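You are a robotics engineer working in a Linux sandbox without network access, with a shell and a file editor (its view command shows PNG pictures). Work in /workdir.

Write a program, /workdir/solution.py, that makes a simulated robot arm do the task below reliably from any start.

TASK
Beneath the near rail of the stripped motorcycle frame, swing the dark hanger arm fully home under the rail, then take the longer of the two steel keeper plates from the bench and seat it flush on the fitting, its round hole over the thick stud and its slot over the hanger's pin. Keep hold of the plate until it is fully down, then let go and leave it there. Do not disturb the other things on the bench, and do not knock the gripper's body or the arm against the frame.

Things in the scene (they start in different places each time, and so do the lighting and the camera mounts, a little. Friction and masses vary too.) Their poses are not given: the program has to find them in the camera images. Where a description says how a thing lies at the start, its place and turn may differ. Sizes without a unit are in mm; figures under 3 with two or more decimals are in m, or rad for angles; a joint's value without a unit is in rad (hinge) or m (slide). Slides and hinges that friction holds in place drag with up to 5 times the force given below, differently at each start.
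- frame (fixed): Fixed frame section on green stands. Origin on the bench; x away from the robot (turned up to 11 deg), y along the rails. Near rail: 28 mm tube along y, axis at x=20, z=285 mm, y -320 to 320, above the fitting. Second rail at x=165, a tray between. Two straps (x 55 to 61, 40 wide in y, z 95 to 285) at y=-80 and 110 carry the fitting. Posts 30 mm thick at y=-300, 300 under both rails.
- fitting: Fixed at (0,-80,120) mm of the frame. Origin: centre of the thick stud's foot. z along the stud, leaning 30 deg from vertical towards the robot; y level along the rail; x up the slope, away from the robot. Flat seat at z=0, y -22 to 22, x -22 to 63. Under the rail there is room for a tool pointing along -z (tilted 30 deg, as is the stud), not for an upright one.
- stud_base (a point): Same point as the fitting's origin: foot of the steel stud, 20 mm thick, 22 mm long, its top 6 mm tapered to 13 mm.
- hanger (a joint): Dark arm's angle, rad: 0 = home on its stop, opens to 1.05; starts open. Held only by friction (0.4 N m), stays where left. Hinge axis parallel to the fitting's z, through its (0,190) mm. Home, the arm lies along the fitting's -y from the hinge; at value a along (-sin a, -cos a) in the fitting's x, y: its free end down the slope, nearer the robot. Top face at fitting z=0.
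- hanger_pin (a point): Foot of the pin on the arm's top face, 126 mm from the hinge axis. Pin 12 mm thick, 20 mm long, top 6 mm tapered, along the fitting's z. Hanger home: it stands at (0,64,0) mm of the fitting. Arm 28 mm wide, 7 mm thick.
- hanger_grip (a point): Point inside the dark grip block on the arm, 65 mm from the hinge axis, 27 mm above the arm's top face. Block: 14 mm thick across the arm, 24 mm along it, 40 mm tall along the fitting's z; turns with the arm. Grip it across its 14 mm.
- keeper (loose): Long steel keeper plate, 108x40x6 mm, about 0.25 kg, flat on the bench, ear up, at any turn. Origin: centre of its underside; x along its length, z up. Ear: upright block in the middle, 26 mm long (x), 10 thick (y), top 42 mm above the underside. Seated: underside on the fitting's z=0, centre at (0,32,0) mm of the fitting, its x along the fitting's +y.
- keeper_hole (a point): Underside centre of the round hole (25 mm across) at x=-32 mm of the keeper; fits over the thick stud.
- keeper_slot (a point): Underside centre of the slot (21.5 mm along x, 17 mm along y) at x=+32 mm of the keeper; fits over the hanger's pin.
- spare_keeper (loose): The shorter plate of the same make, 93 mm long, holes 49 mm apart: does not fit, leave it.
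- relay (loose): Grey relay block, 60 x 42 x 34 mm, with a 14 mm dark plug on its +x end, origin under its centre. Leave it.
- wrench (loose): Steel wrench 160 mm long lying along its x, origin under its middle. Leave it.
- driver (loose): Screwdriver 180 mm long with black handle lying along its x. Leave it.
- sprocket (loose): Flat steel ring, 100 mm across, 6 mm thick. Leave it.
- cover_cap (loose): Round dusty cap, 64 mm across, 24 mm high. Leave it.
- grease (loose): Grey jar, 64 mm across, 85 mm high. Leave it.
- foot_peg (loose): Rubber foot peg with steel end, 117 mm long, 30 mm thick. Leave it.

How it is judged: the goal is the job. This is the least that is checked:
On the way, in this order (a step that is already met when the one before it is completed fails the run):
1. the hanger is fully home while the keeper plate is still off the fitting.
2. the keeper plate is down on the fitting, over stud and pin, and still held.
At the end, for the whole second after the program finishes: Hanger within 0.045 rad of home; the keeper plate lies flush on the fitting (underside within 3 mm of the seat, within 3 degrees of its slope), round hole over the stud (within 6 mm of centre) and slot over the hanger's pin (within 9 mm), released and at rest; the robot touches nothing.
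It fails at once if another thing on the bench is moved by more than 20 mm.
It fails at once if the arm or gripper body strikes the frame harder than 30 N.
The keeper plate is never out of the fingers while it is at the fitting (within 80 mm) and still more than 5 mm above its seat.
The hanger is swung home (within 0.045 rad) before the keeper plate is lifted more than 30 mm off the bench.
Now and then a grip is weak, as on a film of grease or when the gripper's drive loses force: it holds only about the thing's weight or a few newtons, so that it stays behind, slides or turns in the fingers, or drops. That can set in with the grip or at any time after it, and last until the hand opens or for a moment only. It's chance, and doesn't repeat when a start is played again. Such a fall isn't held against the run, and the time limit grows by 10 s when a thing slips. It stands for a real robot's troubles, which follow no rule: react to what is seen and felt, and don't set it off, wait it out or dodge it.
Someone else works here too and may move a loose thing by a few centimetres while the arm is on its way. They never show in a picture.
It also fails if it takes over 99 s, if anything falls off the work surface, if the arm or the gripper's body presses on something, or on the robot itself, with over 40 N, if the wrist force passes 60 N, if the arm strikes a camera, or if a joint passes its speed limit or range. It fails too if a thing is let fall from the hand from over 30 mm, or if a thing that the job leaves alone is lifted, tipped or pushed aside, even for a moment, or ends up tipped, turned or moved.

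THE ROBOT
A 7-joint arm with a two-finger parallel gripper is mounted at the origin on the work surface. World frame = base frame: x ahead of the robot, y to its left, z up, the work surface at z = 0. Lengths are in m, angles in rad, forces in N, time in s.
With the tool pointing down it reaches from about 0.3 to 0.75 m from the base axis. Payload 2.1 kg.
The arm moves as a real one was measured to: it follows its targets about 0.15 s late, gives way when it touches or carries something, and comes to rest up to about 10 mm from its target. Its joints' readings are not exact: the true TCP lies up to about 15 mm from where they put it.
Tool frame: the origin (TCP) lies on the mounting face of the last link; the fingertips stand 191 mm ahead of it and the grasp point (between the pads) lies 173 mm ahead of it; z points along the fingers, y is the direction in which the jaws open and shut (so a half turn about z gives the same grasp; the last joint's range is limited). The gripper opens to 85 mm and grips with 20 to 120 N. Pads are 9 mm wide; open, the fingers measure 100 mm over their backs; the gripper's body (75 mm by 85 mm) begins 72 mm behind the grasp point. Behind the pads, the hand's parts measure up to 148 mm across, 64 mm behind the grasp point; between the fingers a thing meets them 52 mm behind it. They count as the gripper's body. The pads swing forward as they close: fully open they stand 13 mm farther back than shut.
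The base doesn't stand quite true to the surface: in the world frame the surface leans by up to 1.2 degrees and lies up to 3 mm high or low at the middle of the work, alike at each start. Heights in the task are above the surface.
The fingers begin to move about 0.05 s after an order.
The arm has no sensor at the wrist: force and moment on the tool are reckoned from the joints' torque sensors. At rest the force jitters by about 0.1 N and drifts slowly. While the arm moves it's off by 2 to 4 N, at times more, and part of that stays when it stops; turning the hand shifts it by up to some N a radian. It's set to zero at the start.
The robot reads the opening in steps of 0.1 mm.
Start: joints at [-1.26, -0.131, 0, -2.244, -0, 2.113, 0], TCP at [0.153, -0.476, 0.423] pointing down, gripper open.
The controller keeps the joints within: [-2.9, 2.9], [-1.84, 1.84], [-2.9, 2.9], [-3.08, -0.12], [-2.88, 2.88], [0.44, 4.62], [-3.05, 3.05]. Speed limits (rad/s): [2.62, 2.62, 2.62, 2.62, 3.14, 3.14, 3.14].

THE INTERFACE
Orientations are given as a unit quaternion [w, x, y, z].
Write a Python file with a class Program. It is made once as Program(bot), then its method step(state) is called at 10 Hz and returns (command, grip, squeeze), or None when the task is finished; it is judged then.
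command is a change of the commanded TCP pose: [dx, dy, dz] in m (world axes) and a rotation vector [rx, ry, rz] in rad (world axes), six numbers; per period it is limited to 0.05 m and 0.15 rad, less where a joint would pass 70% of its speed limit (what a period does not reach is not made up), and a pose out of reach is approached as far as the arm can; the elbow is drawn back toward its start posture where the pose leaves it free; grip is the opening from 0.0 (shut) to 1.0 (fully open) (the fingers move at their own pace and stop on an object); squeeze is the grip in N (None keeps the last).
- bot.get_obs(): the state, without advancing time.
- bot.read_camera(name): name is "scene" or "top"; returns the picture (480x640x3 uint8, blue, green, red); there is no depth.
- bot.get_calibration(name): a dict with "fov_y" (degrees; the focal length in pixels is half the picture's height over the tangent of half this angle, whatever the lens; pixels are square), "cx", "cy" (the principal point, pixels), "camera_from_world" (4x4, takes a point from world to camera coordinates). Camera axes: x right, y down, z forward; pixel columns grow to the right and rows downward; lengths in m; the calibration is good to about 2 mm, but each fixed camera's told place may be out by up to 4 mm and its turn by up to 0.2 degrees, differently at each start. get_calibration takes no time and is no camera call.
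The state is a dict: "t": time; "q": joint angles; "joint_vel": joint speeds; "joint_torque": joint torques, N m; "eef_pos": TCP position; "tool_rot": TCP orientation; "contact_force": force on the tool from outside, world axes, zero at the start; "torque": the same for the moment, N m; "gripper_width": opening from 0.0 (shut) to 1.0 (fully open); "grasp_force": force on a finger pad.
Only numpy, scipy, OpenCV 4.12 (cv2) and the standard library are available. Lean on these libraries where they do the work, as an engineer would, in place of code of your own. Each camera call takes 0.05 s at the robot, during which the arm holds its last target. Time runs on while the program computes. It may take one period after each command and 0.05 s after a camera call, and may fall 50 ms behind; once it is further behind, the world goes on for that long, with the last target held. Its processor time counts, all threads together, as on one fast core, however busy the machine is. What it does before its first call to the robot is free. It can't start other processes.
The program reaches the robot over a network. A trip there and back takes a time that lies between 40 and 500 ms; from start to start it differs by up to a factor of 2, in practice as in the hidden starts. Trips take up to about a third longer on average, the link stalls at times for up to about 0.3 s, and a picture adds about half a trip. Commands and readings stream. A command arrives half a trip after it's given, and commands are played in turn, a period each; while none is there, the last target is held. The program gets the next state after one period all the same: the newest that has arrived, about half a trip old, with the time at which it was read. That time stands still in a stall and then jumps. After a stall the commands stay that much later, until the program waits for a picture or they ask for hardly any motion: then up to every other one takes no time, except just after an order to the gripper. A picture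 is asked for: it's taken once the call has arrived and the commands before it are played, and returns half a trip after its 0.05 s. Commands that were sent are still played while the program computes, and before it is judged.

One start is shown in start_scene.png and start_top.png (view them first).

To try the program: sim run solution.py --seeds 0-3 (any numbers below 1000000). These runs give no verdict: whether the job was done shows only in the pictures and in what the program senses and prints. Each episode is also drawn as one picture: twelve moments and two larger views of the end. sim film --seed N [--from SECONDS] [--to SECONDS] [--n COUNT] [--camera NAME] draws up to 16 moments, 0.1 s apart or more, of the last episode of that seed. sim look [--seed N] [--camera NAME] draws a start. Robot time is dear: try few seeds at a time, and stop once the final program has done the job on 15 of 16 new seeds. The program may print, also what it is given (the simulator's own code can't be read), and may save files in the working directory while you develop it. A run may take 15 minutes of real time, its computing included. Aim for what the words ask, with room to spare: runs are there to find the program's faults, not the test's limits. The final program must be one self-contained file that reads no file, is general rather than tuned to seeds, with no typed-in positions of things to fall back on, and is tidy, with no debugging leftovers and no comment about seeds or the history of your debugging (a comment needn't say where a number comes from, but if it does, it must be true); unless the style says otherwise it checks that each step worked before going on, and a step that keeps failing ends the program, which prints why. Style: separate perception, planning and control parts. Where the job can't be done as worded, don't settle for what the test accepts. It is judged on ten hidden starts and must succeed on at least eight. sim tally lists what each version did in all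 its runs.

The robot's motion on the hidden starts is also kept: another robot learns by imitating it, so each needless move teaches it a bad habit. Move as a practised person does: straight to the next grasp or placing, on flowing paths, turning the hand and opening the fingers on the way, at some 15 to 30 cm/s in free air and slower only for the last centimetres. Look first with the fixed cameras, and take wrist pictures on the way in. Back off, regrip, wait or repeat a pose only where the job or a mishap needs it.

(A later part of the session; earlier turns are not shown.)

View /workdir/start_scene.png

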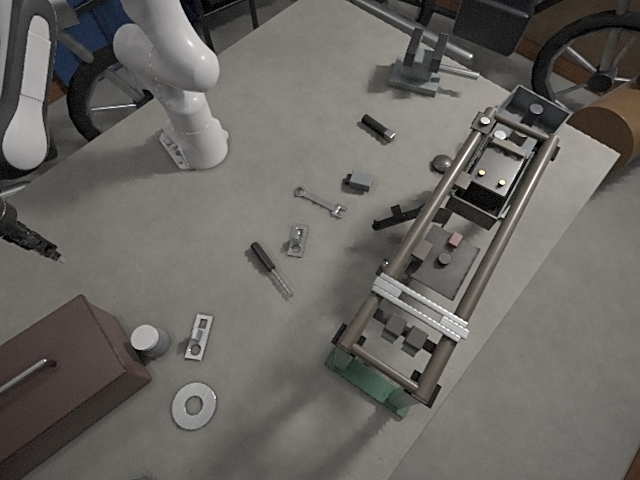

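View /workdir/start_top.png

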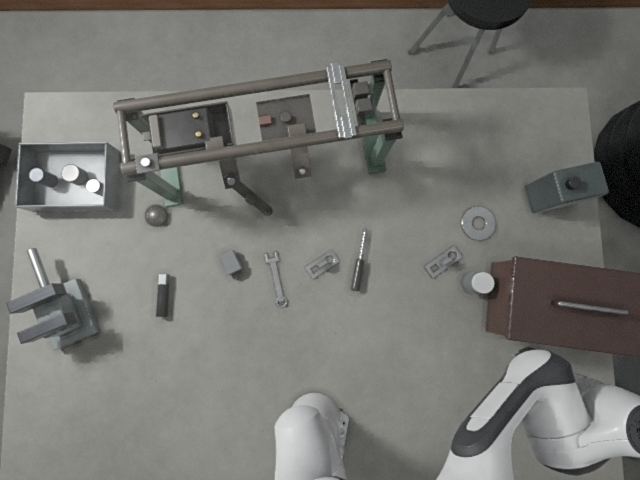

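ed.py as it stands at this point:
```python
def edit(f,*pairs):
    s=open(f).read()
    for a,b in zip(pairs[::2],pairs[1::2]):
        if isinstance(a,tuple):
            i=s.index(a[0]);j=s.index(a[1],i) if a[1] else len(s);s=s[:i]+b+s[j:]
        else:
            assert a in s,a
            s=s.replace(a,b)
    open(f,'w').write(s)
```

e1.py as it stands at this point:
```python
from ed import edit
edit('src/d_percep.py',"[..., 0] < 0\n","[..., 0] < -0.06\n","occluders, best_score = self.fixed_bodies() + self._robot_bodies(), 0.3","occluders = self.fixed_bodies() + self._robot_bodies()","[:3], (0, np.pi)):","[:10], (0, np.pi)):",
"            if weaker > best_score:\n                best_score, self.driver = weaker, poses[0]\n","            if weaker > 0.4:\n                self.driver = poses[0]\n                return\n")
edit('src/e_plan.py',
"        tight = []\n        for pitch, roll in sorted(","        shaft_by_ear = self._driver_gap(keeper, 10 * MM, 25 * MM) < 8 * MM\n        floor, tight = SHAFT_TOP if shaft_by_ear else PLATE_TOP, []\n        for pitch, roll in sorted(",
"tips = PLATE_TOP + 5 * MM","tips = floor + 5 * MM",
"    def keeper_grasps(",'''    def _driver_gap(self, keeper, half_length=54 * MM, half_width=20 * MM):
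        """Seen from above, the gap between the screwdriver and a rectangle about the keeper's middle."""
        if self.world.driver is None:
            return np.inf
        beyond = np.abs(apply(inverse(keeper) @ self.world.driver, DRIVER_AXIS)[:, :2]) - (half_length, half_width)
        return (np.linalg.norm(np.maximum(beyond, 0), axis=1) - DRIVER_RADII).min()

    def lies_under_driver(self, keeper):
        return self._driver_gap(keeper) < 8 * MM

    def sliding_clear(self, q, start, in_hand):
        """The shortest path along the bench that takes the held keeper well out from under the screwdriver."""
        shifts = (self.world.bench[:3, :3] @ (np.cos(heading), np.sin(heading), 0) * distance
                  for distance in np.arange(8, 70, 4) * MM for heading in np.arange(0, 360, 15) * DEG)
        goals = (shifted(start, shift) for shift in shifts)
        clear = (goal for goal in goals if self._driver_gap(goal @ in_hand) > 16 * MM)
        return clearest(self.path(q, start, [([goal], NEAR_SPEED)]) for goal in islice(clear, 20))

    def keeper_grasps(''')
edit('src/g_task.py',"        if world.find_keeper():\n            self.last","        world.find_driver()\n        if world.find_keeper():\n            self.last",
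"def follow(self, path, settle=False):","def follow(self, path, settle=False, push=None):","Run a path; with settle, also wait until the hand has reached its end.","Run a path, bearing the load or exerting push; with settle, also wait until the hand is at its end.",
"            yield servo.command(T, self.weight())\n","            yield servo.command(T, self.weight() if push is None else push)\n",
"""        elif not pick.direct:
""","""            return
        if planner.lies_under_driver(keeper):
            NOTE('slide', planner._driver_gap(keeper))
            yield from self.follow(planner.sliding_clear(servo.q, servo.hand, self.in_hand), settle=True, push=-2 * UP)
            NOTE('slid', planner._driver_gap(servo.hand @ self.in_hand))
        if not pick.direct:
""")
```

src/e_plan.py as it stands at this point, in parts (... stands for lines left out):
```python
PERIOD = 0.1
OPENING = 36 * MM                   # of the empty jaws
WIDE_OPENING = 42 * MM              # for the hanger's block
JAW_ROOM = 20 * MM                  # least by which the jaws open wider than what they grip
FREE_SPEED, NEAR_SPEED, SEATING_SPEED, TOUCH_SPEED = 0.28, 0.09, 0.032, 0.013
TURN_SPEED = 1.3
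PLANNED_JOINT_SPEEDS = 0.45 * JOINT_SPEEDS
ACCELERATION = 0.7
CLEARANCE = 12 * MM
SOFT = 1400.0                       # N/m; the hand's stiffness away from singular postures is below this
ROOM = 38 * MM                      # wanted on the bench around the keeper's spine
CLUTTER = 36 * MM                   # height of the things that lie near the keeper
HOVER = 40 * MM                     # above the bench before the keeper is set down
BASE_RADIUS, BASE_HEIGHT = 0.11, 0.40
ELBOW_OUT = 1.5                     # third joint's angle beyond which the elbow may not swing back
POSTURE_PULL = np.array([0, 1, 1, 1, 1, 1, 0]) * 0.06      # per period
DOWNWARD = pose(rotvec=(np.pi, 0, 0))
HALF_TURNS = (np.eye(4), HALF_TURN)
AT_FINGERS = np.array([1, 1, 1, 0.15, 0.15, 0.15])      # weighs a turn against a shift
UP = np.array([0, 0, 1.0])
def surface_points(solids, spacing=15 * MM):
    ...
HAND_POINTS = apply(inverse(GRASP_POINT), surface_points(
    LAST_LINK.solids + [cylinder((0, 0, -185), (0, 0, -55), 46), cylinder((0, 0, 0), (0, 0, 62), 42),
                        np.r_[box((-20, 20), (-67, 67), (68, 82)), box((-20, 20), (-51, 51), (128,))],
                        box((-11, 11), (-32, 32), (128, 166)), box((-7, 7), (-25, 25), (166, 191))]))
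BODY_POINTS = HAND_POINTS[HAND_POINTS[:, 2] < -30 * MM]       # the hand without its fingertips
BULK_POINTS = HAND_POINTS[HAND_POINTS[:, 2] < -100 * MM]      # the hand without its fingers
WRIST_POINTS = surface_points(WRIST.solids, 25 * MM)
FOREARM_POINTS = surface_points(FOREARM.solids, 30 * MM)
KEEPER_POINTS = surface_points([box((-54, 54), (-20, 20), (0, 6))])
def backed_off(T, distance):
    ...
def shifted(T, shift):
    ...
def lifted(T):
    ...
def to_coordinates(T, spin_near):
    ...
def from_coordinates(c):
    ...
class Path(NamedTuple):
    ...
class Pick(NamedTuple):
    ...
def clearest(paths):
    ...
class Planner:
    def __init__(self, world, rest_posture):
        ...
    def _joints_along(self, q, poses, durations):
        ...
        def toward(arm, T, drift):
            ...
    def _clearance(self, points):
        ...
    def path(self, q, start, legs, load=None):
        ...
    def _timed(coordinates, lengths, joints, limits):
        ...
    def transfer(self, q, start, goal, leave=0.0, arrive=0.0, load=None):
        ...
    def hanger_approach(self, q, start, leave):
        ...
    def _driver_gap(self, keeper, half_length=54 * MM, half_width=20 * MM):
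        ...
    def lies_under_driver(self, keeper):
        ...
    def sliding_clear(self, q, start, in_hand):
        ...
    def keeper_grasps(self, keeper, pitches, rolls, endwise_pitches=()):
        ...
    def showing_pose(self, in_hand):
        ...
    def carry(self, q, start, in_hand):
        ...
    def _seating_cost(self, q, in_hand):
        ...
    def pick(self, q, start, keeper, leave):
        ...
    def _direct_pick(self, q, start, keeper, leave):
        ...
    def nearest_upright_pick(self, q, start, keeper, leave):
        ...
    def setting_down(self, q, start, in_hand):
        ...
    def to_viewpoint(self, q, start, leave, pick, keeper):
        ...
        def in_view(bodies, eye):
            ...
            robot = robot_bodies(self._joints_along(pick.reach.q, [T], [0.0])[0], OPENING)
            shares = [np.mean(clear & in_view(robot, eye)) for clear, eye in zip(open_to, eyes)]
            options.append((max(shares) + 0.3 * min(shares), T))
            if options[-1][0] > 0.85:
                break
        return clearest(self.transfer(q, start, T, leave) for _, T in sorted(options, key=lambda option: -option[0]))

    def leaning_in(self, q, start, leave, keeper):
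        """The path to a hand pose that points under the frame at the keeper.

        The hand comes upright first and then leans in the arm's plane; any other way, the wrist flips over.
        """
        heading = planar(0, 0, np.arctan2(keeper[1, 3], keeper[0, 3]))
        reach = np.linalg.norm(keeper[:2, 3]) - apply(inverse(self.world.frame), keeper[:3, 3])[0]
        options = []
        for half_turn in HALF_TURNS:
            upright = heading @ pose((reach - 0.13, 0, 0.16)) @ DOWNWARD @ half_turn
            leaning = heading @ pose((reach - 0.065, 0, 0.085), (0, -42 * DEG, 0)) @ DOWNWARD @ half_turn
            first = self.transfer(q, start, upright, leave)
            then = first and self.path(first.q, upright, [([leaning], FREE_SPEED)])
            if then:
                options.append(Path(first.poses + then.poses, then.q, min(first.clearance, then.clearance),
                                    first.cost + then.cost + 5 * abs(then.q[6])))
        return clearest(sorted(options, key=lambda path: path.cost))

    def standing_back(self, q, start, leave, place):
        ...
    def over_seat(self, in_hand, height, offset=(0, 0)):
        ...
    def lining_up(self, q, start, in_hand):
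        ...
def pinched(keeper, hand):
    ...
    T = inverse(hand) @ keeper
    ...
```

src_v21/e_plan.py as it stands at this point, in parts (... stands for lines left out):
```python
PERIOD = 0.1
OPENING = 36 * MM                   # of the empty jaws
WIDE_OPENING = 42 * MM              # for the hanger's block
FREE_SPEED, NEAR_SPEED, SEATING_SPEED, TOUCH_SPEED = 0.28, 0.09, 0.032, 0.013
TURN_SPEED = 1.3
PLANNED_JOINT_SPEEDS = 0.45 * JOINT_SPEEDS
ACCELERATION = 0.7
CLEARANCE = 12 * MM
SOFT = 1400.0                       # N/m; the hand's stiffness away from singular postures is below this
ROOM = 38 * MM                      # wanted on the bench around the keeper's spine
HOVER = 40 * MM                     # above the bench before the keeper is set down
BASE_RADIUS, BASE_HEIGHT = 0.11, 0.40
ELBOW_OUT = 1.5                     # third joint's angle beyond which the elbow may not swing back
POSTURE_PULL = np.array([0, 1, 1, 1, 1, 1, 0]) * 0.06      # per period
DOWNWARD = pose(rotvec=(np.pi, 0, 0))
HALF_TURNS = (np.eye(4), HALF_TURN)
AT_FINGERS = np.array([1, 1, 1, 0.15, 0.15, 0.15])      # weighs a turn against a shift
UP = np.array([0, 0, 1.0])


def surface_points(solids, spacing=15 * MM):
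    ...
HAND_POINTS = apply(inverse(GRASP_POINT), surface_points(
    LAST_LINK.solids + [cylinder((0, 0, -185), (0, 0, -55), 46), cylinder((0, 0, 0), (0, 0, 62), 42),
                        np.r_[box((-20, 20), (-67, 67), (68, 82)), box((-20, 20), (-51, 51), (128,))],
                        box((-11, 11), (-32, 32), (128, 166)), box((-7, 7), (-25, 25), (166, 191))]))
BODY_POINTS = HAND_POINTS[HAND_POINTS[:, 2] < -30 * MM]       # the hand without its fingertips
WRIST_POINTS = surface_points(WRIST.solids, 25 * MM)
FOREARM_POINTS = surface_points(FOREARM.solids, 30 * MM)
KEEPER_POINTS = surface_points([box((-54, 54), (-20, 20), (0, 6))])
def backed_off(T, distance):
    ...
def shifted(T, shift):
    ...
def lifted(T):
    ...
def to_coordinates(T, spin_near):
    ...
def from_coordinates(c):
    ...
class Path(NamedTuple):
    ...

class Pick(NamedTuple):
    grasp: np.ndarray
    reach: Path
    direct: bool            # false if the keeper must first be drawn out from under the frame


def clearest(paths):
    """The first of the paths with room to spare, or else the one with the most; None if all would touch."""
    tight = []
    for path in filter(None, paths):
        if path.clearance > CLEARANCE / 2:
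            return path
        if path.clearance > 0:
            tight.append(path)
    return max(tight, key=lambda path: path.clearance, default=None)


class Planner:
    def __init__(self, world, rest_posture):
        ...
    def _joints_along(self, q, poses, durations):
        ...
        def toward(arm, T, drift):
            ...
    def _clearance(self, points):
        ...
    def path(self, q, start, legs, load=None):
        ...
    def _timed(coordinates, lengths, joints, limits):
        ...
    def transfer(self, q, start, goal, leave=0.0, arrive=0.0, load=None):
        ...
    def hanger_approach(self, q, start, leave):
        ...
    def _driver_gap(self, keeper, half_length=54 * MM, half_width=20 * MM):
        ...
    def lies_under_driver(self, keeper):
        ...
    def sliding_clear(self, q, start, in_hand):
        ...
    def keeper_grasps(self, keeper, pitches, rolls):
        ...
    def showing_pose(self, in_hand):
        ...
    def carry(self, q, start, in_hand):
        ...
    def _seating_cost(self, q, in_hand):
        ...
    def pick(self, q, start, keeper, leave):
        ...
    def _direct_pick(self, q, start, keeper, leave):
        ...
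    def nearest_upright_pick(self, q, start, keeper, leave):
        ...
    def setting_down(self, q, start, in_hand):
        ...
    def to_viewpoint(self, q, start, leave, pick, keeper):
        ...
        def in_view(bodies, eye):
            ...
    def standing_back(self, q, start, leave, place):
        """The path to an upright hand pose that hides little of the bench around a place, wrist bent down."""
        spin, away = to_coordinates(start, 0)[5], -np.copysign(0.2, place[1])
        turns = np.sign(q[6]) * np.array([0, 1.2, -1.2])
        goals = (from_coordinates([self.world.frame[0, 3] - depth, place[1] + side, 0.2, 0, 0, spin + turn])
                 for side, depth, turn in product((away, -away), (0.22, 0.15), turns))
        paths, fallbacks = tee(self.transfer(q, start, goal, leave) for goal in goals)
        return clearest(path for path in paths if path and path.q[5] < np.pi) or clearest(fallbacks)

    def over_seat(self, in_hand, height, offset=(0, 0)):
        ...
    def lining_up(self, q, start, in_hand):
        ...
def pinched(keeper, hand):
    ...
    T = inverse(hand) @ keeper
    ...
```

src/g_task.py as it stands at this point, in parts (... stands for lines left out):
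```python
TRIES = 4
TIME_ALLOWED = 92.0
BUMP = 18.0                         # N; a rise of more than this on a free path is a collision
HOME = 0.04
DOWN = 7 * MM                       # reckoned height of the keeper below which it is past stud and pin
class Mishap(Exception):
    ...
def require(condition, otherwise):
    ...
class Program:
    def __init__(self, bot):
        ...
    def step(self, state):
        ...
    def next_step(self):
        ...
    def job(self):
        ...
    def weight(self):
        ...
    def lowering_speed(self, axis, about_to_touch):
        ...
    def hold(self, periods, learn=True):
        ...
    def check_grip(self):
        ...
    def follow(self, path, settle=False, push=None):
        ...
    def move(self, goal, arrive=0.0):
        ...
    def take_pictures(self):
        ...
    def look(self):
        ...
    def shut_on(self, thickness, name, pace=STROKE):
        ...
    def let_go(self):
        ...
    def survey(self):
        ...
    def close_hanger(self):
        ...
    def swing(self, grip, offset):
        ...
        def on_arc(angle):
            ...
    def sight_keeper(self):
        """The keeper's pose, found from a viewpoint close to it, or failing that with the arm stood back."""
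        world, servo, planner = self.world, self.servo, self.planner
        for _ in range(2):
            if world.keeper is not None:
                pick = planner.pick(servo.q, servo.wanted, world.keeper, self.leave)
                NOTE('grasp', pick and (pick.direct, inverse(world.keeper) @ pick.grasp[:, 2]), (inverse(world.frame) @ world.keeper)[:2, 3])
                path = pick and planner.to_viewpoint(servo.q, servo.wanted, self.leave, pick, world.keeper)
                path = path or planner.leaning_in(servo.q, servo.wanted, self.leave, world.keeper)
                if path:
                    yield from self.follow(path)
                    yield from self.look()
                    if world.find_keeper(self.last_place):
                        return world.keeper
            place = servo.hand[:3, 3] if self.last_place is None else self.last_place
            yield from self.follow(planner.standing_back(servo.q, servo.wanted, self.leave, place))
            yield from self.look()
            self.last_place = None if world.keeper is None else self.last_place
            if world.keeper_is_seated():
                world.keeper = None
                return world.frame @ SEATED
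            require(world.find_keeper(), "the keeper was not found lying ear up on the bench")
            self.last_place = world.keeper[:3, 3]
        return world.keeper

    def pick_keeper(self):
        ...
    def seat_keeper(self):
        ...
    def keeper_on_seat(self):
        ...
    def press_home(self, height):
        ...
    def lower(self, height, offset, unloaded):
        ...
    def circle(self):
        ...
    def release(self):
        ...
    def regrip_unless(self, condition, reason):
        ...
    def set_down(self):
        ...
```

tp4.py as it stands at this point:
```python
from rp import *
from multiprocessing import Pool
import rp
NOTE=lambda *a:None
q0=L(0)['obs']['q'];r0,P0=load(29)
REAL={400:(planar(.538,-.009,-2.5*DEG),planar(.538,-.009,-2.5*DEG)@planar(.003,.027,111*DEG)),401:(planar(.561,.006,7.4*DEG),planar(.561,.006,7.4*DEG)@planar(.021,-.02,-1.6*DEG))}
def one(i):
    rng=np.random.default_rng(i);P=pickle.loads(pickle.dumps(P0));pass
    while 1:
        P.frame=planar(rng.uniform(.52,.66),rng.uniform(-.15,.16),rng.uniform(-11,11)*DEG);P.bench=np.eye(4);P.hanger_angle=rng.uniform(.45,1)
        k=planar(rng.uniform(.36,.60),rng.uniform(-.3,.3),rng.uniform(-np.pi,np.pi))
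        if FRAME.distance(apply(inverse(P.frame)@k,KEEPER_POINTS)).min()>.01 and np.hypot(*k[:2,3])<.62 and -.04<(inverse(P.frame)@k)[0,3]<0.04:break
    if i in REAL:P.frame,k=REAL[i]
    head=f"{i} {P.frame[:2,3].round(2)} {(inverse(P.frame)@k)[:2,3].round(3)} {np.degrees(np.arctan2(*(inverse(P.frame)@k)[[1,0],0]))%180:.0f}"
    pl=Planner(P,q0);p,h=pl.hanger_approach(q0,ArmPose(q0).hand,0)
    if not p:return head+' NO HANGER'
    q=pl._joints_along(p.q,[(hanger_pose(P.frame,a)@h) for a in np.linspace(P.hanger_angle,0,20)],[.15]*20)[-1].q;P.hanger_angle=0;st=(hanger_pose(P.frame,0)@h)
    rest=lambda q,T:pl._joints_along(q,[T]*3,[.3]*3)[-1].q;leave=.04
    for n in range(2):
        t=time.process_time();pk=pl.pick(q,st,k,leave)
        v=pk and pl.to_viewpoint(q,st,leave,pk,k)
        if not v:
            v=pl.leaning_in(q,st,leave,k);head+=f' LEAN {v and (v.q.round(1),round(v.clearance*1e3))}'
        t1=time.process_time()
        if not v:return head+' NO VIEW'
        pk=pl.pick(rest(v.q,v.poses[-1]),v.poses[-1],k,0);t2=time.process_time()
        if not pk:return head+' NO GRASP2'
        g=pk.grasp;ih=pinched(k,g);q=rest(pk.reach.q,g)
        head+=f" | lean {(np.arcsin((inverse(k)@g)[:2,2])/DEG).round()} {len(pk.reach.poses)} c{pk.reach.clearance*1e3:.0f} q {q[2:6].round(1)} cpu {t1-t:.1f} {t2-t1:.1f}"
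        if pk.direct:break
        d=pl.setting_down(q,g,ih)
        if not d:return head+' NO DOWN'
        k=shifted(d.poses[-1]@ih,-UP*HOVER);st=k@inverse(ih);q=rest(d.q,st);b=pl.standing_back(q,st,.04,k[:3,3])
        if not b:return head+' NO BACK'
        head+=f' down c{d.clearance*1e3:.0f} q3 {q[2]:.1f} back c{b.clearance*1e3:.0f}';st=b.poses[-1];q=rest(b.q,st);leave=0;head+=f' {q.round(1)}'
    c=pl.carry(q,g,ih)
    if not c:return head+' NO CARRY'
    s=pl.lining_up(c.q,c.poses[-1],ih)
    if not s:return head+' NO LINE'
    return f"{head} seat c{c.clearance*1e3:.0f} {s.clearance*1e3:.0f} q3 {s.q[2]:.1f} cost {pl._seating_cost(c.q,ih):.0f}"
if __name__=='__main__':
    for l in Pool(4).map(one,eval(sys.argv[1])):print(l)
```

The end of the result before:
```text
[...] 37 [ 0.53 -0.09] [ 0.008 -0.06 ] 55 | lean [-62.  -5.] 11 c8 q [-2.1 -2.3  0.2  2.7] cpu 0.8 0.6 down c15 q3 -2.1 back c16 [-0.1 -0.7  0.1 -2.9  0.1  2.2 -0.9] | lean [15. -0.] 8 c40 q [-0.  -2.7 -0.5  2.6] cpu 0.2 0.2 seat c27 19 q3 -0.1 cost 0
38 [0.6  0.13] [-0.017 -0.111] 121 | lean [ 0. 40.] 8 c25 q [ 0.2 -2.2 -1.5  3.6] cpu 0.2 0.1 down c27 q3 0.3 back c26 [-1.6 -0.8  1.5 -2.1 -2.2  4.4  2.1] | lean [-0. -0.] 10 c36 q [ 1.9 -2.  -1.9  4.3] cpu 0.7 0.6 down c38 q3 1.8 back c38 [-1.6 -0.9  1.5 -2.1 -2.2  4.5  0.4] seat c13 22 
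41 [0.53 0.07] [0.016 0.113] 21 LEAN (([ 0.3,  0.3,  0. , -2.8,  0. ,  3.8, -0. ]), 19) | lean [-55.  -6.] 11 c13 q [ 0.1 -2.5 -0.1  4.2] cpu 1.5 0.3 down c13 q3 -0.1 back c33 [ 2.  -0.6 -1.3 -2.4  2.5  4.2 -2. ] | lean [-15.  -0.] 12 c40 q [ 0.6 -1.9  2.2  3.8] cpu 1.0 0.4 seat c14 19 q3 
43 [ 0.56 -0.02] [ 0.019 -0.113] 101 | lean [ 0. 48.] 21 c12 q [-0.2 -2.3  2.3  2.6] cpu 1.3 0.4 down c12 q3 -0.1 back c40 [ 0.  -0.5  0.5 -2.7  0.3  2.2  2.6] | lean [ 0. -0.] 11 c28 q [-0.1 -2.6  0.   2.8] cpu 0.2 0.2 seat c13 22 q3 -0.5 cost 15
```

```bash
cd /workdir && python3 - <<'E'
t=open('src/e_plan.py').read()
a=t.index('    def leaning_in(');b=t.index('        spin, away = to_coordinates')
t=t[:a]+'''    def _pitching(self, q, start, leave, place, stations):
        """A path through two hand poses in the arm's plane towards a place, so that the wrist does not flip over.

        Each station gives the hand's distance short of the frame, its height and its lean.
        """
        heading = planar(0, 0, np.arctan2(place[1], place[0]))
        to_frame = np.linalg.norm(place[:2]) - apply(inverse(self.world.frame), place)[0]
        options = []
        for half_turn in HALF_TURNS:
            a, b = (heading @ pose((to_frame - short, 0, height), (0, -lean, 0)) @ DOWNWARD @ half_turn
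                    for short, height, lean in stations)
            first = self.transfer(q, start, a, leave)
            options.append(first and joined(first, self.path(first.q, a, [([b], FREE_SPEED)])))
        return clearest(sorted(filter(None, options), key=lambda path: path.cost + 5 * abs(path.q[6])))

    def leaning_in(self, q, start, leave, place):
        """The path to a hand pose that points under the frame at a place."""
        return self._pitching(q, start, leave, place, [(0.13, 0.16, 0), (0.065, 0.085, 42 * DEG)])

    def standing_back(self, q, start, leave, place):
        """The path to an upright hand pose that hides little of the bench around a place, wrist bent down."""
        if q[5] > WRIST_BENT_UP:
            upright = self._pitching(q, start, leave, place, [(0.1, 0.13, 42 * DEG), (0.11, 0.18, 0)])
            if upright and upright.q[5] < np.pi:
                return joined(upright, self.standing_back(upright.q, upright.poses[-1], 0.0, place))
'''+t[b:]
t=t.replace('''def clearest(paths):''','''def joined(first, then):
    return then and Path(first.poses + then.poses, then.q, min(first.clearance, then.clearance), first.cost + then.cost)


def clearest(paths):''')
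t=t.replace('POSTURE_PULL = ',"WRIST_BENT_UP = 3.5                 # sixth joint's angle beyond which the wrist must be led back past straight\nPOSTURE_PULL = ",1)
open('src/e_plan.py','w').write(t)
from ed import edit
edit('src/g_task.py','self.leave, world.keeper)\n                if path','self.leave, world.keeper[:3, 3])\n                if path')
edit('tp4.py','leaning_in(q,st,leave,k)','leaning_in(q,st,leave,k[:3,3])',
"        if not pk:return head+' NO GRASP2'","""        if not pk:
            v=pl.leaning_in(v.q,v.poses[-1],0,k[:3,3]);head+=' RELEAN';pk=v and pl.pick(rest(v.q,v.poses[-1]),v.poses[-1],k,0)
        if not pk:return head+' NO GRASP2'""")
E
OMP_NUM_THREADS=1 OPENBLAS_NUM_THREADS=1 python3 tp4.py '[400,401,*range(100)]' > deep.txt; grep -c NO deep.txt; grep -E "LEAN|NO|down.*down|^40. " deep.txt | sed 's/array//' | cut -c1-330
```

```text
3
400 [ 0.54 -0.01] [0.003 0.027] 111 | lean [  0. -55.] 13 c13 q [ 0.2 -2.6 -0.4  4.2] cpu 1.8 0.1 NO BACK
401 [0.56 0.01] [ 0.021 -0.02 ] 178 LEAN (([-0. ,  0.3, -0. , -2.9, -0. ,  3.9,  0. ]), 19) | lean [55. -0.] 11 c16 q [ 0.1 -2.5 -0.2  4.2] cpu 1.6 0.1 down c16 q3 -0.1 back c29 [-0.5 -0.4 -0.  -2.7 -0.   2.2 -0.5] | lean [-0. -0.] 10 c20 q [ 0.2 -2.6 -0.1  2.8] cpu 0.1 0.1 seat c12 22 q3 -0.5 cost 5
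1 [0.56 0.  ] [-0.02   0.029] 89 LEAN (([ 0.1,  0.2, -0. , -2.9, -0. ,  3.9,  0. ]), 19) | lean [ 0. 40.] 9 c29 q [ 0.  -2.7 -0.2  3.9] cpu 1.2 0.1 down c31 q3 0.1 back c16 [-1.4 -0.8  1.5 -2.2 -2.3  4.3  1.9] | lean [-0. -0.] 10 c24 q [ 1.9 -2.1 -1.9  4.2] cpu 0.3 0.3 down c22 q3 1.9 back c22 [-1.4 -0.9  1.4 -2.2 -2.2  4.4  0.3
4 [ 0.57 -0.08] [0.017 0.13 ] 96 LEAN (([ 0.1,  0.3,  0. , -2.9,  0. ,  3.9, -0. ]), 19) | lean [ 0. 55.] 11 c12 q [ 0.  -2.5 -0.   4.2] cpu 1.4 0.3 down c12 q3 0.1 back c4 [-0.1 -0.4 -0.3 -2.7 -0.2  2.2 -0.4] | lean [-0. -0.] 11 c40 q [ 0.  -2.6 -0.   2.7] cpu 0.1 0.1 seat c20 22 q3 -0.8 cost 2
9 [0.54 0.13] [-0.036 -0.086] 104 LEAN (([ 0. ,  0.2,  0. , -2.9,  0. ,  3.9, -0. ]), 19) | lean [  0. -40.] 10 c33 q [ 0.1 -2.8 -0.3  3.9] cpu 1.3 0.1 down c24 q3 0.0 back c15 [-1.3 -0.7  1.4 -2.2 -2.3  4.3  1.8] | lean [ 0. -0.] 13 c15 q [ 1.9 -2.2 -1.9  4.2] cpu 0.5 0.4 down c20 q3 1.9 back c20 [-1.3 -0.9  1.4 -2.3 -2.2  4.4 
10 [0.57 0.06] [0.002 0.   ] 102 RELEAN | lean [ 0. 48.] 10 c12 q [-0.  -2.6  0.   4.1] cpu 1.1 0.7 down c13 q3 0.1 back c3 [-0.1 -0.5 -0.3 -2.7 -0.2  2.2 -0.4] | lean [ 0. -0.] 11 c40 q [ 0.  -2.6 -0.   2.7] cpu 0.2 0.2 seat c13 21 q3 0.1 cost 5
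31 [0.59 0.05] [ 0.006 -0.001] 49 LEAN (([ 0.1,  0.3,  0. , -2.8,  0. ,  3.8, -0. ]), 19) | lean [-55.  17.] 17 c4 q [ 0.2 -2.4 -0.8  4.1] cpu 0.7 0.5 down c4 q3 0.0 back c14 [-0.2 -0.3 -0.2 -2.6 -0.1  2.3 -0.4] | lean [-0. -0.] 10 c25 q [-0.  -2.5  0.   2.7] cpu 0.1 0.1 seat c25 21 q3 0.1 cost 0
33 [0.55 0.15] [-0.026 -0.028] 31 | lean [-48.  -0.] 13 c17 q [ 0.3 -2.7 -0.4  4. ] cpu 1.4 0.5 down c20 q3 0.0 back c31 [-1.3 -0.8  1.5 -2.1 -2.3  4.4  1.7] | lean [-15.  -0.] 11 c40 q [ 2.  -2.3 -1.8  4.2] cpu 1.0 0.9 down c37 q3 2.0 back c40 [-2.3 -0.8  1.4 -2.3 -2.3  4.4  0.5] seat c18 19 q3 1.5 cost 0
41 [0.53 0.07] [0.016 0.113] 21 LEAN (([ 0.3,  0.3,  0. , -2.8,  0. ,  3.8, -0. ]), 19) | lean [-55.  -6.] 11 c13 q [ 0.1 -2.5 -0.1  4.2] cpu 1.4 0.3 down c13 q3 -0.1 back c33 [ 0.5 -0.6 -0.2 -2.8 -0.1  2.2 -0.2] | lean [-15.  -0.] 8 c40 q [-0.2 -2.5 -0.5  2.9] cpu 0.2 0.1 seat c14 19 q3 -0.1 cost 0
48 [ 0.55 -0.04] [-0.012 -0.075] 4 | lean [-40.  -0.] 12 c20 q [ 0.3 -2.6 -0.5  3.7] cpu 1.2 0.9 NO BACK
51 [0.58 0.16] [ 0.022 -0.107] 91 RELEAN | lean [ 28. -18.] 27 c13 q [ 0.9 -2.4 -0.4  3.1] cpu 1.1 1.3 seat c12 19 q3 1.6 cost 13
56 [0.55 0.1 ] [-0.026 -0.039] 45 | lean [55. -0.] 9 c13 q [ 0.4 -2.5 -1.1  3.9] cpu 0.5 0.2 NO BACK
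59 [0.59 0.01] [-0.002 -0.041] 180 RELEAN | lean [-40.  -0.] 9 c16 q [-0.  -2.5 -0.1  3.8] cpu 0.4 1.0 down c16 q3 -0.1 back c40 [ 0.2 -0.3  0.3 -2.6  0.1  2.2  0.4] | lean [ 0. -0.] 10 c29 q [ 0.  -2.5 -0.   2.7] cpu 0.1 0.1 seat c23 21 q3 -0.0 cost 0
68 [0.59 0.11] [0.007 0.002] 43 LEAN (([ 0.2,  0.3,  0. , -2.8,  0. ,  3.8, -0. ]), 19) | lean [-55.  17.] 15 c6 q [ 0.1 -2.4 -0.5  4.2] cpu 0.8 0.5 down c7 q3 0.0 back c16 [-0.2 -0.4 -0.3 -2.6 -0.1  2.2 -0.4] | lean [ 0. -0.] 8 c40 q [-0.  -2.6  0.   2.7] cpu 0.1 0.1 seat c14 22 q3 0.2 cost 2
82 [0.53 0.  ] [-0.035 -0.056] 79 | lean [  0. -40.] 8 c37 q [-0.1 -2.8 -0.1  3.9] cpu 0.2 0.1 down c27 q3 0.0 back c40 [ 1.3 -0.7 -1.5 -2.2  2.3  4.3 -1.8] | lean [15. -0.] 12 c32 q [-1.8 -2.5  1.7  3.8] cpu 0.6 0.7 down c34 q3 -1.8 back c40 [ 2.4 -0.8 -1.4 -2.3  2.3  4.3 -1.8] seat c20 19 q3 -1.5 cost 0
```

```bash
cd /workdir && cat > t31.py <<'E'
import tp4
from tp4 import *
o=Planner._pitching
def pit(s,q,start,leave,place,stations):
    if stations[0][2]==0:return o(s,q,start,leave,place,stations)
    print('q',q.round(2),'hand',start[:3,3].round(3),start[:3,2].round(2),'place',place.round(3))
    ja=s._joints_along
    def j(*a):
        x=ja(*a);J=np.array([y.q for y in x]);print('   ',J[0].round(1),J[-1].round(2),'min4',J[:,3].min().round(2),'max6',J[:,5].max().round(2));return x
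    s._joints_along=j;r=o(s,q,start,leave,place,stations);del s._joints_along;print(r and r.clearance);return r
Planner._pitching=pit
for i in(400,1,48,56,82):print(one(i)[:60])
E
python3 t31.py | cut -c1-170 | awk '/^ /{n++; if(n>4)next} /^q/{n=0} {print}'
```

```text
q [-0.56  0.86  0.01 -2.08 -2.05  4.18  0.22] hand [0.421 0.039 0.027] [ 0.16  0.8  -0.57] place [0.42  0.036 0.   ]
    [-0.5  0.9 -0.  -2.1 -2.   4.2  0.2] [-0.18 -0.05  0.26 -3.09 -0.02  3.77  0.02] min4 -3.09 max6 4.26
    [-0.5  0.9 -0.  -2.1 -2.   4.2  0.2] [-0.38 -0.05  0.46 -3.09 -0.05  3.77 -6.24] min4 -3.09 max6 4.26
    [-0.5  0.9 -0.  -2.1 -2.   4.2  0.2] [-0.22 -0.05  0.3  -3.09 -0.03  3.77  0.03] min4 -3.12 max6 4.26
    [-0.5  0.9 -0.  -2.1 -2.   4.2  0.2] [-0.46 -0.06  0.53 -3.09 -0.05  3.77 -6.23] min4 -3.12 max6 4.26
None
400 [ 0.54 -0.01] [0.003 0.027] 111 | lean [  0. -55.] 13 c1
q [-0.76  0.56  0.11 -2.45 -1.71  3.79  0.22] hand [ 0.441 -0.022  0.029] [ 0.42  0.49 -0.77] place [ 0.441 -0.022 -0.   ]
    [-0.8  0.6  0.1 -2.5 -1.7  3.8  0.2] [-0.38 -0.01  0.33 -3.03 -0.01  3.75  0.01] min4 -3.03 max6 3.85
    [-0.8  0.6  0.1 -2.5 -1.7  3.8  0.2] [-0.42 -0.01  0.37 -3.03 -0.01  3.75  0.01] min4 -3.07 max6 3.85
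    [-0.8  0.6  0.1 -2.5 -1.7  3.8  0.2] [-0.42 -0.01  0.37 -3.03 -0.01  3.75  0.01] min4 -3.07 max6 3.85
    [-0.8  0.6  0.1 -2.5 -1.7  3.8  0.2] [-0.46 -0.01  0.4  -3.03 -0.01  3.75  0.01] min4 -3.14 max6 3.86
None
q [-2.26 -1.08  1.86 -2.11 -1.88  4.24 -0.37] hand [ 0.441 -0.022  0.029] [ 0.  0. -1.] place [ 0.441 -0.022 -0.   ]
    [-2.3 -1.1  1.9 -2.1 -1.9  4.2 -0.4] [-1.71 -0.31  1.52 -2.99 -0.53  3.82  0.55] min4 -2.99 max6 4.3
    [-2.3 -1.1  1.9 -2.1 -1.9  4.2 -0.4] [-1.65 -0.22  1.5  -3.01 -0.4   3.78  0.4 ] min4 -3.02 max6 4.3
    [-2.3 -1.1  1.9 -2.1 -1.9  4.2 -0.4] [-1.5  -0.11  1.4  -3.02 -0.2   3.75  0.19] min4 -3.08 max6 4.3
    [-2.3 -1.1  1.9 -2.1 -1.9  4.2 -0.4] [-1.18 -0.03  1.11 -3.03 -0.05  3.75 -6.24] min4 -3.1 max6 4.3
None
1 [0.56 0.  ] [-0.02   0.029] 89 LEAN (array([ 0.1,  0.2, -0
q [-0.63  0.63  0.03 -2.23 -2.08  3.92  0.39] hand [ 0.423 -0.01   0.029] [ 0.25  0.59 -0.77] place [ 0.423 -0.01   0.   ]
    [-0.6  0.6 -0.  -2.2 -2.1  3.9  0.4] [-0.27 -0.05  0.24 -3.08 -0.02  3.77  0.02] min4 -3.08 max6 4.01
    [-0.6  0.6 -0.  -2.2 -2.1  3.9  0.4] [-0.44 -0.05  0.41 -3.08 -0.04  3.77 -6.25] min4 -3.08 max6 4.02
    [-0.6  0.6 -0.  -2.2 -2.1  3.9  0.4] [-0.32 -0.05  0.29 -3.08 -0.03  3.77  0.02] min4 -3.12 max6 4.01
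    [-0.6  0.6 -0.  -2.2 -2.1  3.9  0.4] [-0.52 -0.05  0.48 -3.08 -0.05  3.77 -6.24] min4 -3.11 max6 4.02
None
48 [ 0.55 -0.04] [-0.012 -0.075] 4 | lean [-40.  -0.] 12 c20
q [-0.5   0.92 -0.04 -1.92 -2.14  4.28  0.29] hand [0.427 0.024 0.027] [ 0.08  0.82 -0.57] place [0.427 0.02  0.   ]
    [-0.5  0.9 -0.1 -1.9 -2.1  4.3  0.3] [-0.13 -0.04  0.17 -3.07 -0.01  3.76  0.01] min4 -3.07 max6 4.37
    [-0.5  0.9 -0.1 -1.9 -2.1  4.3  0.3] [-0.39 -0.04  0.42 -3.07 -0.03  3.77 -6.25] min4 -3.07 max6 4.37
    [-0.5  0.9 -0.1 -1.9 -2.1  4.3  0.3] [-0.17 -0.04  0.22 -3.07 -0.02  3.76  0.02] min4 -3.1 max6 4.37
    [-0.5  0.9 -0.1 -1.9 -2.1  4.3  0.3] [-0.46 -0.04  0.5  -3.07 -0.04  3.77 -6.25] min4 -3.1 max6 4.37
None
56 [0.55 0.1 ] [-0.026 -0.039] 45 | lean [55. -0.] 9 c13 q [
q [ 0.56  0.59  0.03 -2.35  1.93  3.91 -0.29] hand [ 0.415 -0.008  0.029] [ 0.27 -0.58 -0.77] place [ 0.415 -0.008 -0.   ]
    [ 0.6  0.6  0.  -2.3  1.9  3.9 -0.3] [ 0.24 -0.06 -0.25 -3.1   0.03  3.78 -0.03] min4 -3.1 max6 3.98
    [ 0.6  0.6  0.  -2.3  1.9  3.9 -0.3] [ 0.4  -0.07 -0.41 -3.1   0.05  3.78  6.24] min4 -3.1 max6 3.98
    [ 0.6  0.6  0.  -2.3  1.9  3.9 -0.3] [ 0.28 -0.06 -0.29 -3.1   0.03  3.78 -0.03] min4 -3.14 max6 3.98
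    [ 0.6  0.6  0.  -2.3  1.9  3.9 -0.3] [ 0.48 -0.07 -0.49 -3.1   0.06  3.78  6.23] min4 -3.14 max6 3.98
None
q [ 2.06 -0.62 -1.85 -2.57  1.66  3.73 -1.78] hand [ 0.414 -0.008  0.03 ] [ 0.26  0.02 -0.97] place [ 0.415 -0.008 -0.   ]
    [ 2.1 -0.6 -1.8 -2.6  1.7  3.7 -1.8] [ 1.41 -0.26 -1.31 -3.08  0.44  3.82 -0.43] min4 -3.08 max6 3.82
    [ 2.1 -0.6 -1.8 -2.6  1.7  3.7 -1.8] [ 1.41 -0.26 -1.31 -3.08  0.44  3.82 -0.43] min4 -3.08 max6 3.82
    [ 2.1 -0.6 -1.8 -2.6  1.7  3.7 -1.8] [ 1.37 -0.23 -1.28 -3.09  0.4   3.81 -0.38] min4 -3.12 max6 3.81
    [ 2.1 -0.6 -1.8 -2.6  1.7  3.7 -1.8] [ 1.37 -0.23 -1.28 -3.09  0.4   3.81 -0.38] min4 -3.12 max6 3.81
None
82 [0.53 0.  ] [-0.035 -0.056] 79 | lean [  0. -40.] 8 c37 q
```

```bash
cd /workdir && sed -i 's/\[(0.1, 0.13, 42 \* DEG), (0.11, 0.18, 0)\]/[(0.08, 0.12, 32 * DEG), (0.1, 0.18, 0)]/' src/e_plan.py; OMP_NUM_THREADS=1 OPENBLAS_NUM_THREADS=1 python3 tp4.py '[400,401,*range(160)]' > deep.txt; grep -c NO deep.txt; grep -E "NO|down.*down|^40. " deep.txt | sed 's/array//' | cut -c1-330; grep -o -E "back c-?[0-9]+" deep.txt | sort | uniq -c | sort -k3.2n | head -8
```

```text
3
400 [ 0.54 -0.01] [0.003 0.027] 111 | lean [  0. -55.] 13 c13 q [ 0.2 -2.6 -0.4  4.2] cpu 1.8 0.1 NO BACK
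401 [0.56 0.01] [ 0.021 -0.02 ] 178 LEAN (([-0. ,  0.3, -0. , -2.9, -0. ,  3.9,  0. ]), 19) | lean [55. -0.] 11 c16 q [ 0.1 -2.5 -0.2  4.2] cpu 1.5 0.1 down c16 q3 -0.1 back c29 [-0.5 -0.4 -0.  -2.7 -0.   2.2 -0.5] | lean [-0. -0.] 10 c20 q [ 0.2 -2.6 -0.1  2.8] cpu 0.1 0.1 seat c12 22 q3 -0.6 cost 5
112 [ 0.56 -0.12] [0.018 0.04 ] 152 LEAN (([-0.1,  0.3, -0. , -2.9, -0. ,  3.9,  0. ]), 19) RELEAN NO GRASP2
130 [0.56 0.09] [ 0.027 -0.004] 40 LEAN (([ 0.1,  0.3,  0. , -2.9,  0. ,  3.9, -0. ]), 19) RELEAN NO GRASP2
150 [0.52 0.14] [0.004 0.   ] 111 LEAN (([ 0.3,  0.2, -0. , -2.9, -0. ,  3.9,  0. ]), 19) | lean [  0. -55.] 11 c12 q [ 0.1 -2.6 -0.3  4.3] cpu 0.9 0.1 down c14 q3 0.1 back c10 [-1.2 -0.8  1.5 -2.2 -2.3  4.3  1.8] | lean [-0. -0.] 12 c13 q [ 1.9 -2.2 -1.9  4.2] cpu 0.5 0.7 down c13 q3 1.9 back c13 [-2.2 -0.7  1.3 -2.4 -2.3  4.3 
      1 back c0
      1 back c10
      1 back c14
      1 back c15
      1 back c18
      1 back c20
      1 back c24
      1 back c25
```

```bash
cd /workdir && sed -i 's/in(400,1,48,56,82)/in(400,150)/' t31.py; python3 t31.py | cut -c1-170 | head -40
```

```text
q [-0.56  0.86  0.01 -2.08 -2.05  4.18  0.22] hand [0.421 0.039 0.027] [ 0.16  0.8  -0.57] place [0.42  0.036 0.   ]
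    [-0.5  0.9 -0.  -2.1 -2.   4.2  0.2] [-0.38 -0.11  0.38 -2.95 -0.29  3.42  0.23] min4 -2.95 max6 4.26
    [-0.5  0.9 -0.  -2.1 -2.   4.2  0.2] [-0.42 -0.11  0.42 -2.94 -0.32  3.42  0.26] min4 -2.96 max6 4.26
    [-0.5  0.9 -0.  -2.1 -2.   4.2  0.2] [-0.47 -0.11  0.46 -2.94 -0.35  3.42  0.28] min4 -3.0 max6 4.26
    [-0.5  0.9 -0.  -2.1 -2.   4.2  0.2] [-0.53 -0.11  0.51 -2.94 -0.39  3.42  0.32] min4 -3.07 max6 4.26
    [-0.5  0.9 -0.  -2.1 -2.   4.2  0.2] [-0.78 -0.13  0.72 -2.92 -0.56  3.43 -5.82] min4 -3.05 max6 4.26
    [-0.3 -0.1  0.4 -2.9 -0.3  3.4  0.2] [ 0.46 -0.22 -0.37 -2.52 -0.11  2.31  0.08] min4 -2.95 max6 3.41
    [-0.5  0.9 -0.  -2.1 -2.   4.2  0.2] [-0.59 -0.12  0.56 -2.94 -0.43  3.42 -2.79] min4 -2.94 max6 4.26
    [-0.5  0.9 -0.  -2.1 -2.   4.2  0.2] [-0.62 -0.12  0.59 -2.93 -0.46  3.42 -2.77] min4 -2.94 max6 4.26
    [-0.5  0.9 -0.  -2.1 -2.   4.2  0.2] [-0.67 -0.12  0.63 -2.93 -0.49  3.42 -2.74] min4 -2.97 max6 4.26
    [-0.5  0.9 -0.  -2.1 -2.   4.2  0.2] [-0.71 -0.12  0.66 -2.93 -0.52  3.42 -2.72] min4 -3.05 max6 4.26
    [-0.5 -0.1  0.5 -2.9 -0.4  3.4 -2.8] [ 0.52 -0.23 -0.43 -2.52 -0.13  2.31 -3.04] min4 -2.94 max6 3.42
    [-0.5 -0.1  0.5 -2.9 -0.4  3.4 -2.8] [ 0.52 -0.23 -0.43 -2.52 -0.13  2.31 -3.04] min4 -2.94 max6 3.42
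None
400 [ 0.54 -0.01] [0.003 0.027] 111 | lean [  0. -55.] 13 c1
q [-0.67  0.78  0.06 -2.35 -1.81  4.06  0.03] hand [0.411 0.049 0.027] [ 0.32  0.75 -0.57] place [0.41  0.046 0.   ]
    [-0.7  0.8  0.1 -2.3 -1.8  4.1  0. ] [-0.43 -0.13  0.43 -2.97 -0.38  3.42  0.31] min4 -2.97 max6 4.11
    [-0.7  0.8  0.1 -2.3 -1.8  4.1  0. ] [-0.47 -0.13  0.47 -2.96 -0.42  3.43  0.34] min4 -2.98 max6 4.11
    [-0.7  0.8  0.1 -2.3 -1.8  4.1  0. ] [-0.51 -0.14  0.5  -2.96 -0.45  3.43  0.36] min4 -3.03 max6 4.11
    [-0.7  0.8  0.1 -2.3 -1.8  4.1  0. ] [-0.55 -0.14  0.53 -2.96 -0.48  3.43  0.38] min4 -3.12 max6 4.11
    [-0.7  0.8  0.1 -2.3 -1.8  4.1  0. ] [-0.75 -0.15  0.7  -2.94 -0.63  3.44 -5.77] min4 -3.11 max6 4.11
    [-0.4 -0.1  0.4 -3.  -0.4  3.4  0.3] [ 0.53 -0.26 -0.42 -2.55 -0.14  2.31  0.11] min4 -2.97 max6 3.42
    [-0.7  0.8  0.1 -2.3 -1.8  4.1  0. ] [-0.58 -0.14  0.56 -2.96 -0.5   3.43 -2.74] min4 -2.96 max6 4.11
    [-0.7  0.8  0.1 -2.3 -1.8  4.1  0. ] [-0.64 -0.14  0.61 -2.95 -0.54  3.43 -2.7 ] min4 -2.97 max6 4.11
    [-0.7  0.8  0.1 -2.3 -1.8  4.1  0. ] [-0.69 -0.15  0.65 -2.95 -0.58  3.43 -2.67] min4 -3.02 max6 4.11
    [-0.7  0.8  0.1 -2.3 -1.8  4.1  0. ] [-0.71 -0.15  0.67 -2.95 -0.6   3.44 -2.65] min4 -3.11 max6 4.11
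    [-0.7  0.8  0.1 -2.3 -1.8  4.1  0. ] [-0.39 -0.13  0.4  -2.97 -0.35  3.42  3.42] min4 -3.13 max6 4.11
    [-0.5 -0.1  0.5 -3.  -0.5  3.4 -2.8] [ 0.57 -0.26 -0.46 -2.55 -0.15  2.31 -3.02] min4 -2.96 max6 3.43
    [-0.5 -0.1  0.5 -3.  -0.5  3.4 -2.8] [ 0.57 -0.26 -0.46 -2.55 -0.15  2.31 -3.02] min4 -2.96 max6 3.43
None
q [-2.05 -1.01  1.85 -2.23 -1.9   4.18  2.58] hand [0.41  0.046 0.029] [-0. -0. -1.] place [ 0.41   0.046 -0.   ]
    [-2.1 -1.   1.9 -2.2 -1.9  4.2  2.6] [-1.41 -0.3   1.25 -2.84 -1.15  3.56  1.03] min4 -2.84 max6 4.24
    [-2.1 -1.   1.9 -2.2 -1.9  4.2  2.6] [-1.29 -0.25  1.15 -2.86 -1.07  3.52  0.93] min4 -2.86 max6 4.24
    [-2.1 -1.   1.9 -2.2 -1.9  4.2  2.6] [-1.2  -0.22  1.07 -2.88 -0.99  3.49  0.85] min4 -2.91 max6 4.24
    [-2.1 -1.   1.9 -2.2 -1.9  4.2  2.6] [-1.05 -0.19  0.94 -2.9  -0.87  3.47  0.73] min4 -3.0 max6 4.24
    [-1.3 -0.2  1.1 -2.9 -1.1  3.5  0.9] [ 0.64 -0.27 -0.53 -2.55 -0.18  2.3   0.14] min4 -2.87 max6 3.5
    [-2.1 -1.   1.9 -2.2 -1.9  4.2  2.6] [-1.47 -0.35  1.31 -2.82 -1.2   3.62  4.25] min4 -2.82 max6 4.24
    [-2.1 -1.   1.9 -2.2 -1.9  4.2  2.6] [ 0.29 -0.04 -0.3  -2.52 -2.66  3.26 -0.59] min4 -2.64 max6 4.24
    [ 0.4 -0.  -0.4 -2.5 -2.6  3.3 -0.7] [ 0.33  0.27 -0.25 -1.94 -3.06  4.09 -0.08] min4 -2.54 max6 4.09
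    [ 0.4 -0.  -0.4 -2.5 -2.6  3.3 -0.7] [ 0.33  0.27 -0.25 -1.94 -3.06  4.09 -0.08] min4 -2.54 max6 4.09
```

```bash
cd /workdir && cat > t32.py <<'E'
import tp4
from tp4 import *
o=Planner._pitching
def pit(s,q,start,leave,place,stations):
    if stations[0][2]==0:return o(s,q,start,leave,place,stations)
    for st in([(0.08, 0.12, 32 * DEG), (0.1, 0.18, 0)],[(0.08, 0.16, 30 * DEG), (0.1, 0.18, 0)],[(0.1, 0.12, 28 * DEG), (0.1, 0.18, 0)],[(0.09, 0.2, 35 * DEG), (0.1, 0.2, 0)],[(0.1, 0.11, 22 * DEG), (0.1, 0.18, 0)],[(0.12, 0.11, 25 * DEG), (0.12, 0.18, 0)]):
        r=o(s,q,start,leave,place,st);print(r and round(r.clearance*1e3),r and r.q[5].round(1),end=' | ')
    print();raise StopIteration
Planner._pitching=pit
for i in(400,150,401,1,4,9,10,31,33,41,48,56,68,82):
    try:one(i)
    except StopIteration:pass
E
python3 t32.py
```

```text
None None | 14 4.3 | 14 2.3 | 14 4.4 | None None | 6 4.3 | 
None None | 29 4.3 | 23 2.3 | 29 4.4 | None None | 26 4.3 | 
29 2.3 | 29 4.4 | 29 2.3 | 29 4.4 | 29 4.4 | 29 2.3 | 
17 2.3 | 24 4.4 | 25 2.3 | 40 4.4 | None None | 3 4.4 | 
24 2.3 | 24 4.4 | 24 2.3 | 24 4.4 | 24 4.2 | 10 4.4 | 
3 2.3 | 40 4.3 | 32 2.3 | 40 4.4 | None None | 24 4.4 | 
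23 2.3 | 18 4.4 | 28 2.3 | 40 4.4 | 40 4.2 | 37 2.3 | 
14 2.3 | None None | 14 4.3 | None None | 14 4.3 | 14 4.2 | 
7 2.3 | 35 4.4 | 40 2.3 | 40 4.4 | None None | 4 4.4 | 
33 2.3 | 33 4.4 | 33 2.2 | None None | 33 4.4 | 33 2.3 | 
0 2.3 | 40 4.3 | 40 2.3 | 40 4.4 | None None | 15 4.4 | 
6 2.3 | None None | 6 4.4 | 6 4.4 | None None | None None | 
27 2.3 | None None | 27 4.3 | 27 4.5 | 27 4.3 | 27 4.2 | 
40 2.3 | 40 4.3 | 40 2.3 | 39 4.3 | 40 4.4 | 40 4.3 |
```

```bash
cd /workdir && python3 - <<'E'
from ed import edit
edit('src/e_plan.py',
('        if q[5] > WRIST_BENT_UP:','        spin, away = to_coordinates'),
'''        if q[5] > WRIST_BENT_UP:
            leads = (self._pitching(q, start, leave, place, [(short, 0.12, lean), (0.1, 0.18, 0)])
                     for short, lean in ((0.1, 28 * DEG), (0.08, 32 * DEG)))
            upright = clearest(lead for lead in leads if lead and lead.q[5] < np.pi)
            if upright:
                return joined(upright, self.standing_back(upright.q, upright.poses[-1], 0.0, place))
''')
E
sed -n '/def standing_back/,/def over_seat/p' src/e_plan.py; OMP_NUM_THREADS=1 OPENBLAS_NUM_THREADS=1 python3 tp4.py '[400,401,*range(160)]' > deep.txt; grep -c NO deep.txt; grep -E "NO|down.*down|^40. " deep.txt | sed 's/array//' | cut -c1-330
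```

```text
    def standing_back(self, q, start, leave, place):
        """The path to an upright hand pose that hides little of the bench around a place, wrist bent down."""
        if q[5] > WRIST_BENT_UP:
            leads = (self._pitching(q, start, leave, place, [(short, 0.12, lean), (0.1, 0.18, 0)])
                     for short, lean in ((0.1, 28 * DEG), (0.08, 32 * DEG)))
            upright = clearest(lead for lead in leads if lead and lead.q[5] < np.pi)
            if upright:
                return joined(upright, self.standing_back(upright.q, upright.poses[-1], 0.0, place))
        spin, away = to_coordinates(start, 0)[5], -np.copysign(0.2, place[1])
        turns = np.sign(q[6]) * np.array([0, 1.2, -1.2])
        goals = (from_coordinates([self.world.frame[0, 3] - depth, place[1] + side, 0.2, 0, 0, spin + turn])
                 for side, depth, turn in product((away, -away), (0.22, 0.15), turns))
        paths, fallbacks = tee(self.transfer(q, start, goal, leave) for goal in goals)
        return clearest(path for path in paths if path and path.q[5] < np.pi) or clearest(fallbacks)

    def over_seat(self, in_hand, height, offset=(0, 0)):
2
400 [ 0.54 -0.01] [0.003 0.027] 111 | lean [  0. -55.] 13 c13 q [ 0.2 -2.6 -0.4  4.2] cpu 1.7 0.1 down c14 q3 0.0 back c14 [ 0.1 -0.6 -0.6 -2.7 -0.4  2.2 -0.3] | lean [-15.  -0.] 15 c30 q [-0.2 -2.8 -1.   3.1] cpu 0.2 0.1 seat c18 19 q3 0.7 cost 2
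401 [0.56 0.01] [ 0.021 -0.02 ] 178 LEAN (([-0. ,  0.3, -0. , -2.9, -0. ,  3.9,  0. ]), 19) | lean [55. -0.] 11 c16 q [ 0.1 -2.5 -0.2  4.2] cpu 1.5 0.1 down c16 q3 -0.1 back c29 [-0.5 -0.4 -0.  -2.7 -0.   2.2 -0.5] | lean [-0. -0.] 10 c20 q [ 0.2 -2.6 -0.1  2.8] cpu 0.1 0.1 seat c12 22 q3 -0.5 cost 5
112 [ 0.56 -0.12] [0.018 0.04 ] 152 LEAN (([-0.1,  0.3, -0. , -2.9, -0. ,  3.9,  0. ]), 19) RELEAN NO GRASP2
130 [0.56 0.09] [ 0.027 -0.004] 40 LEAN (([ 0.1,  0.3,  0. , -2.9,  0. ,  3.9, -0. ]), 19) RELEAN NO GRASP2
```

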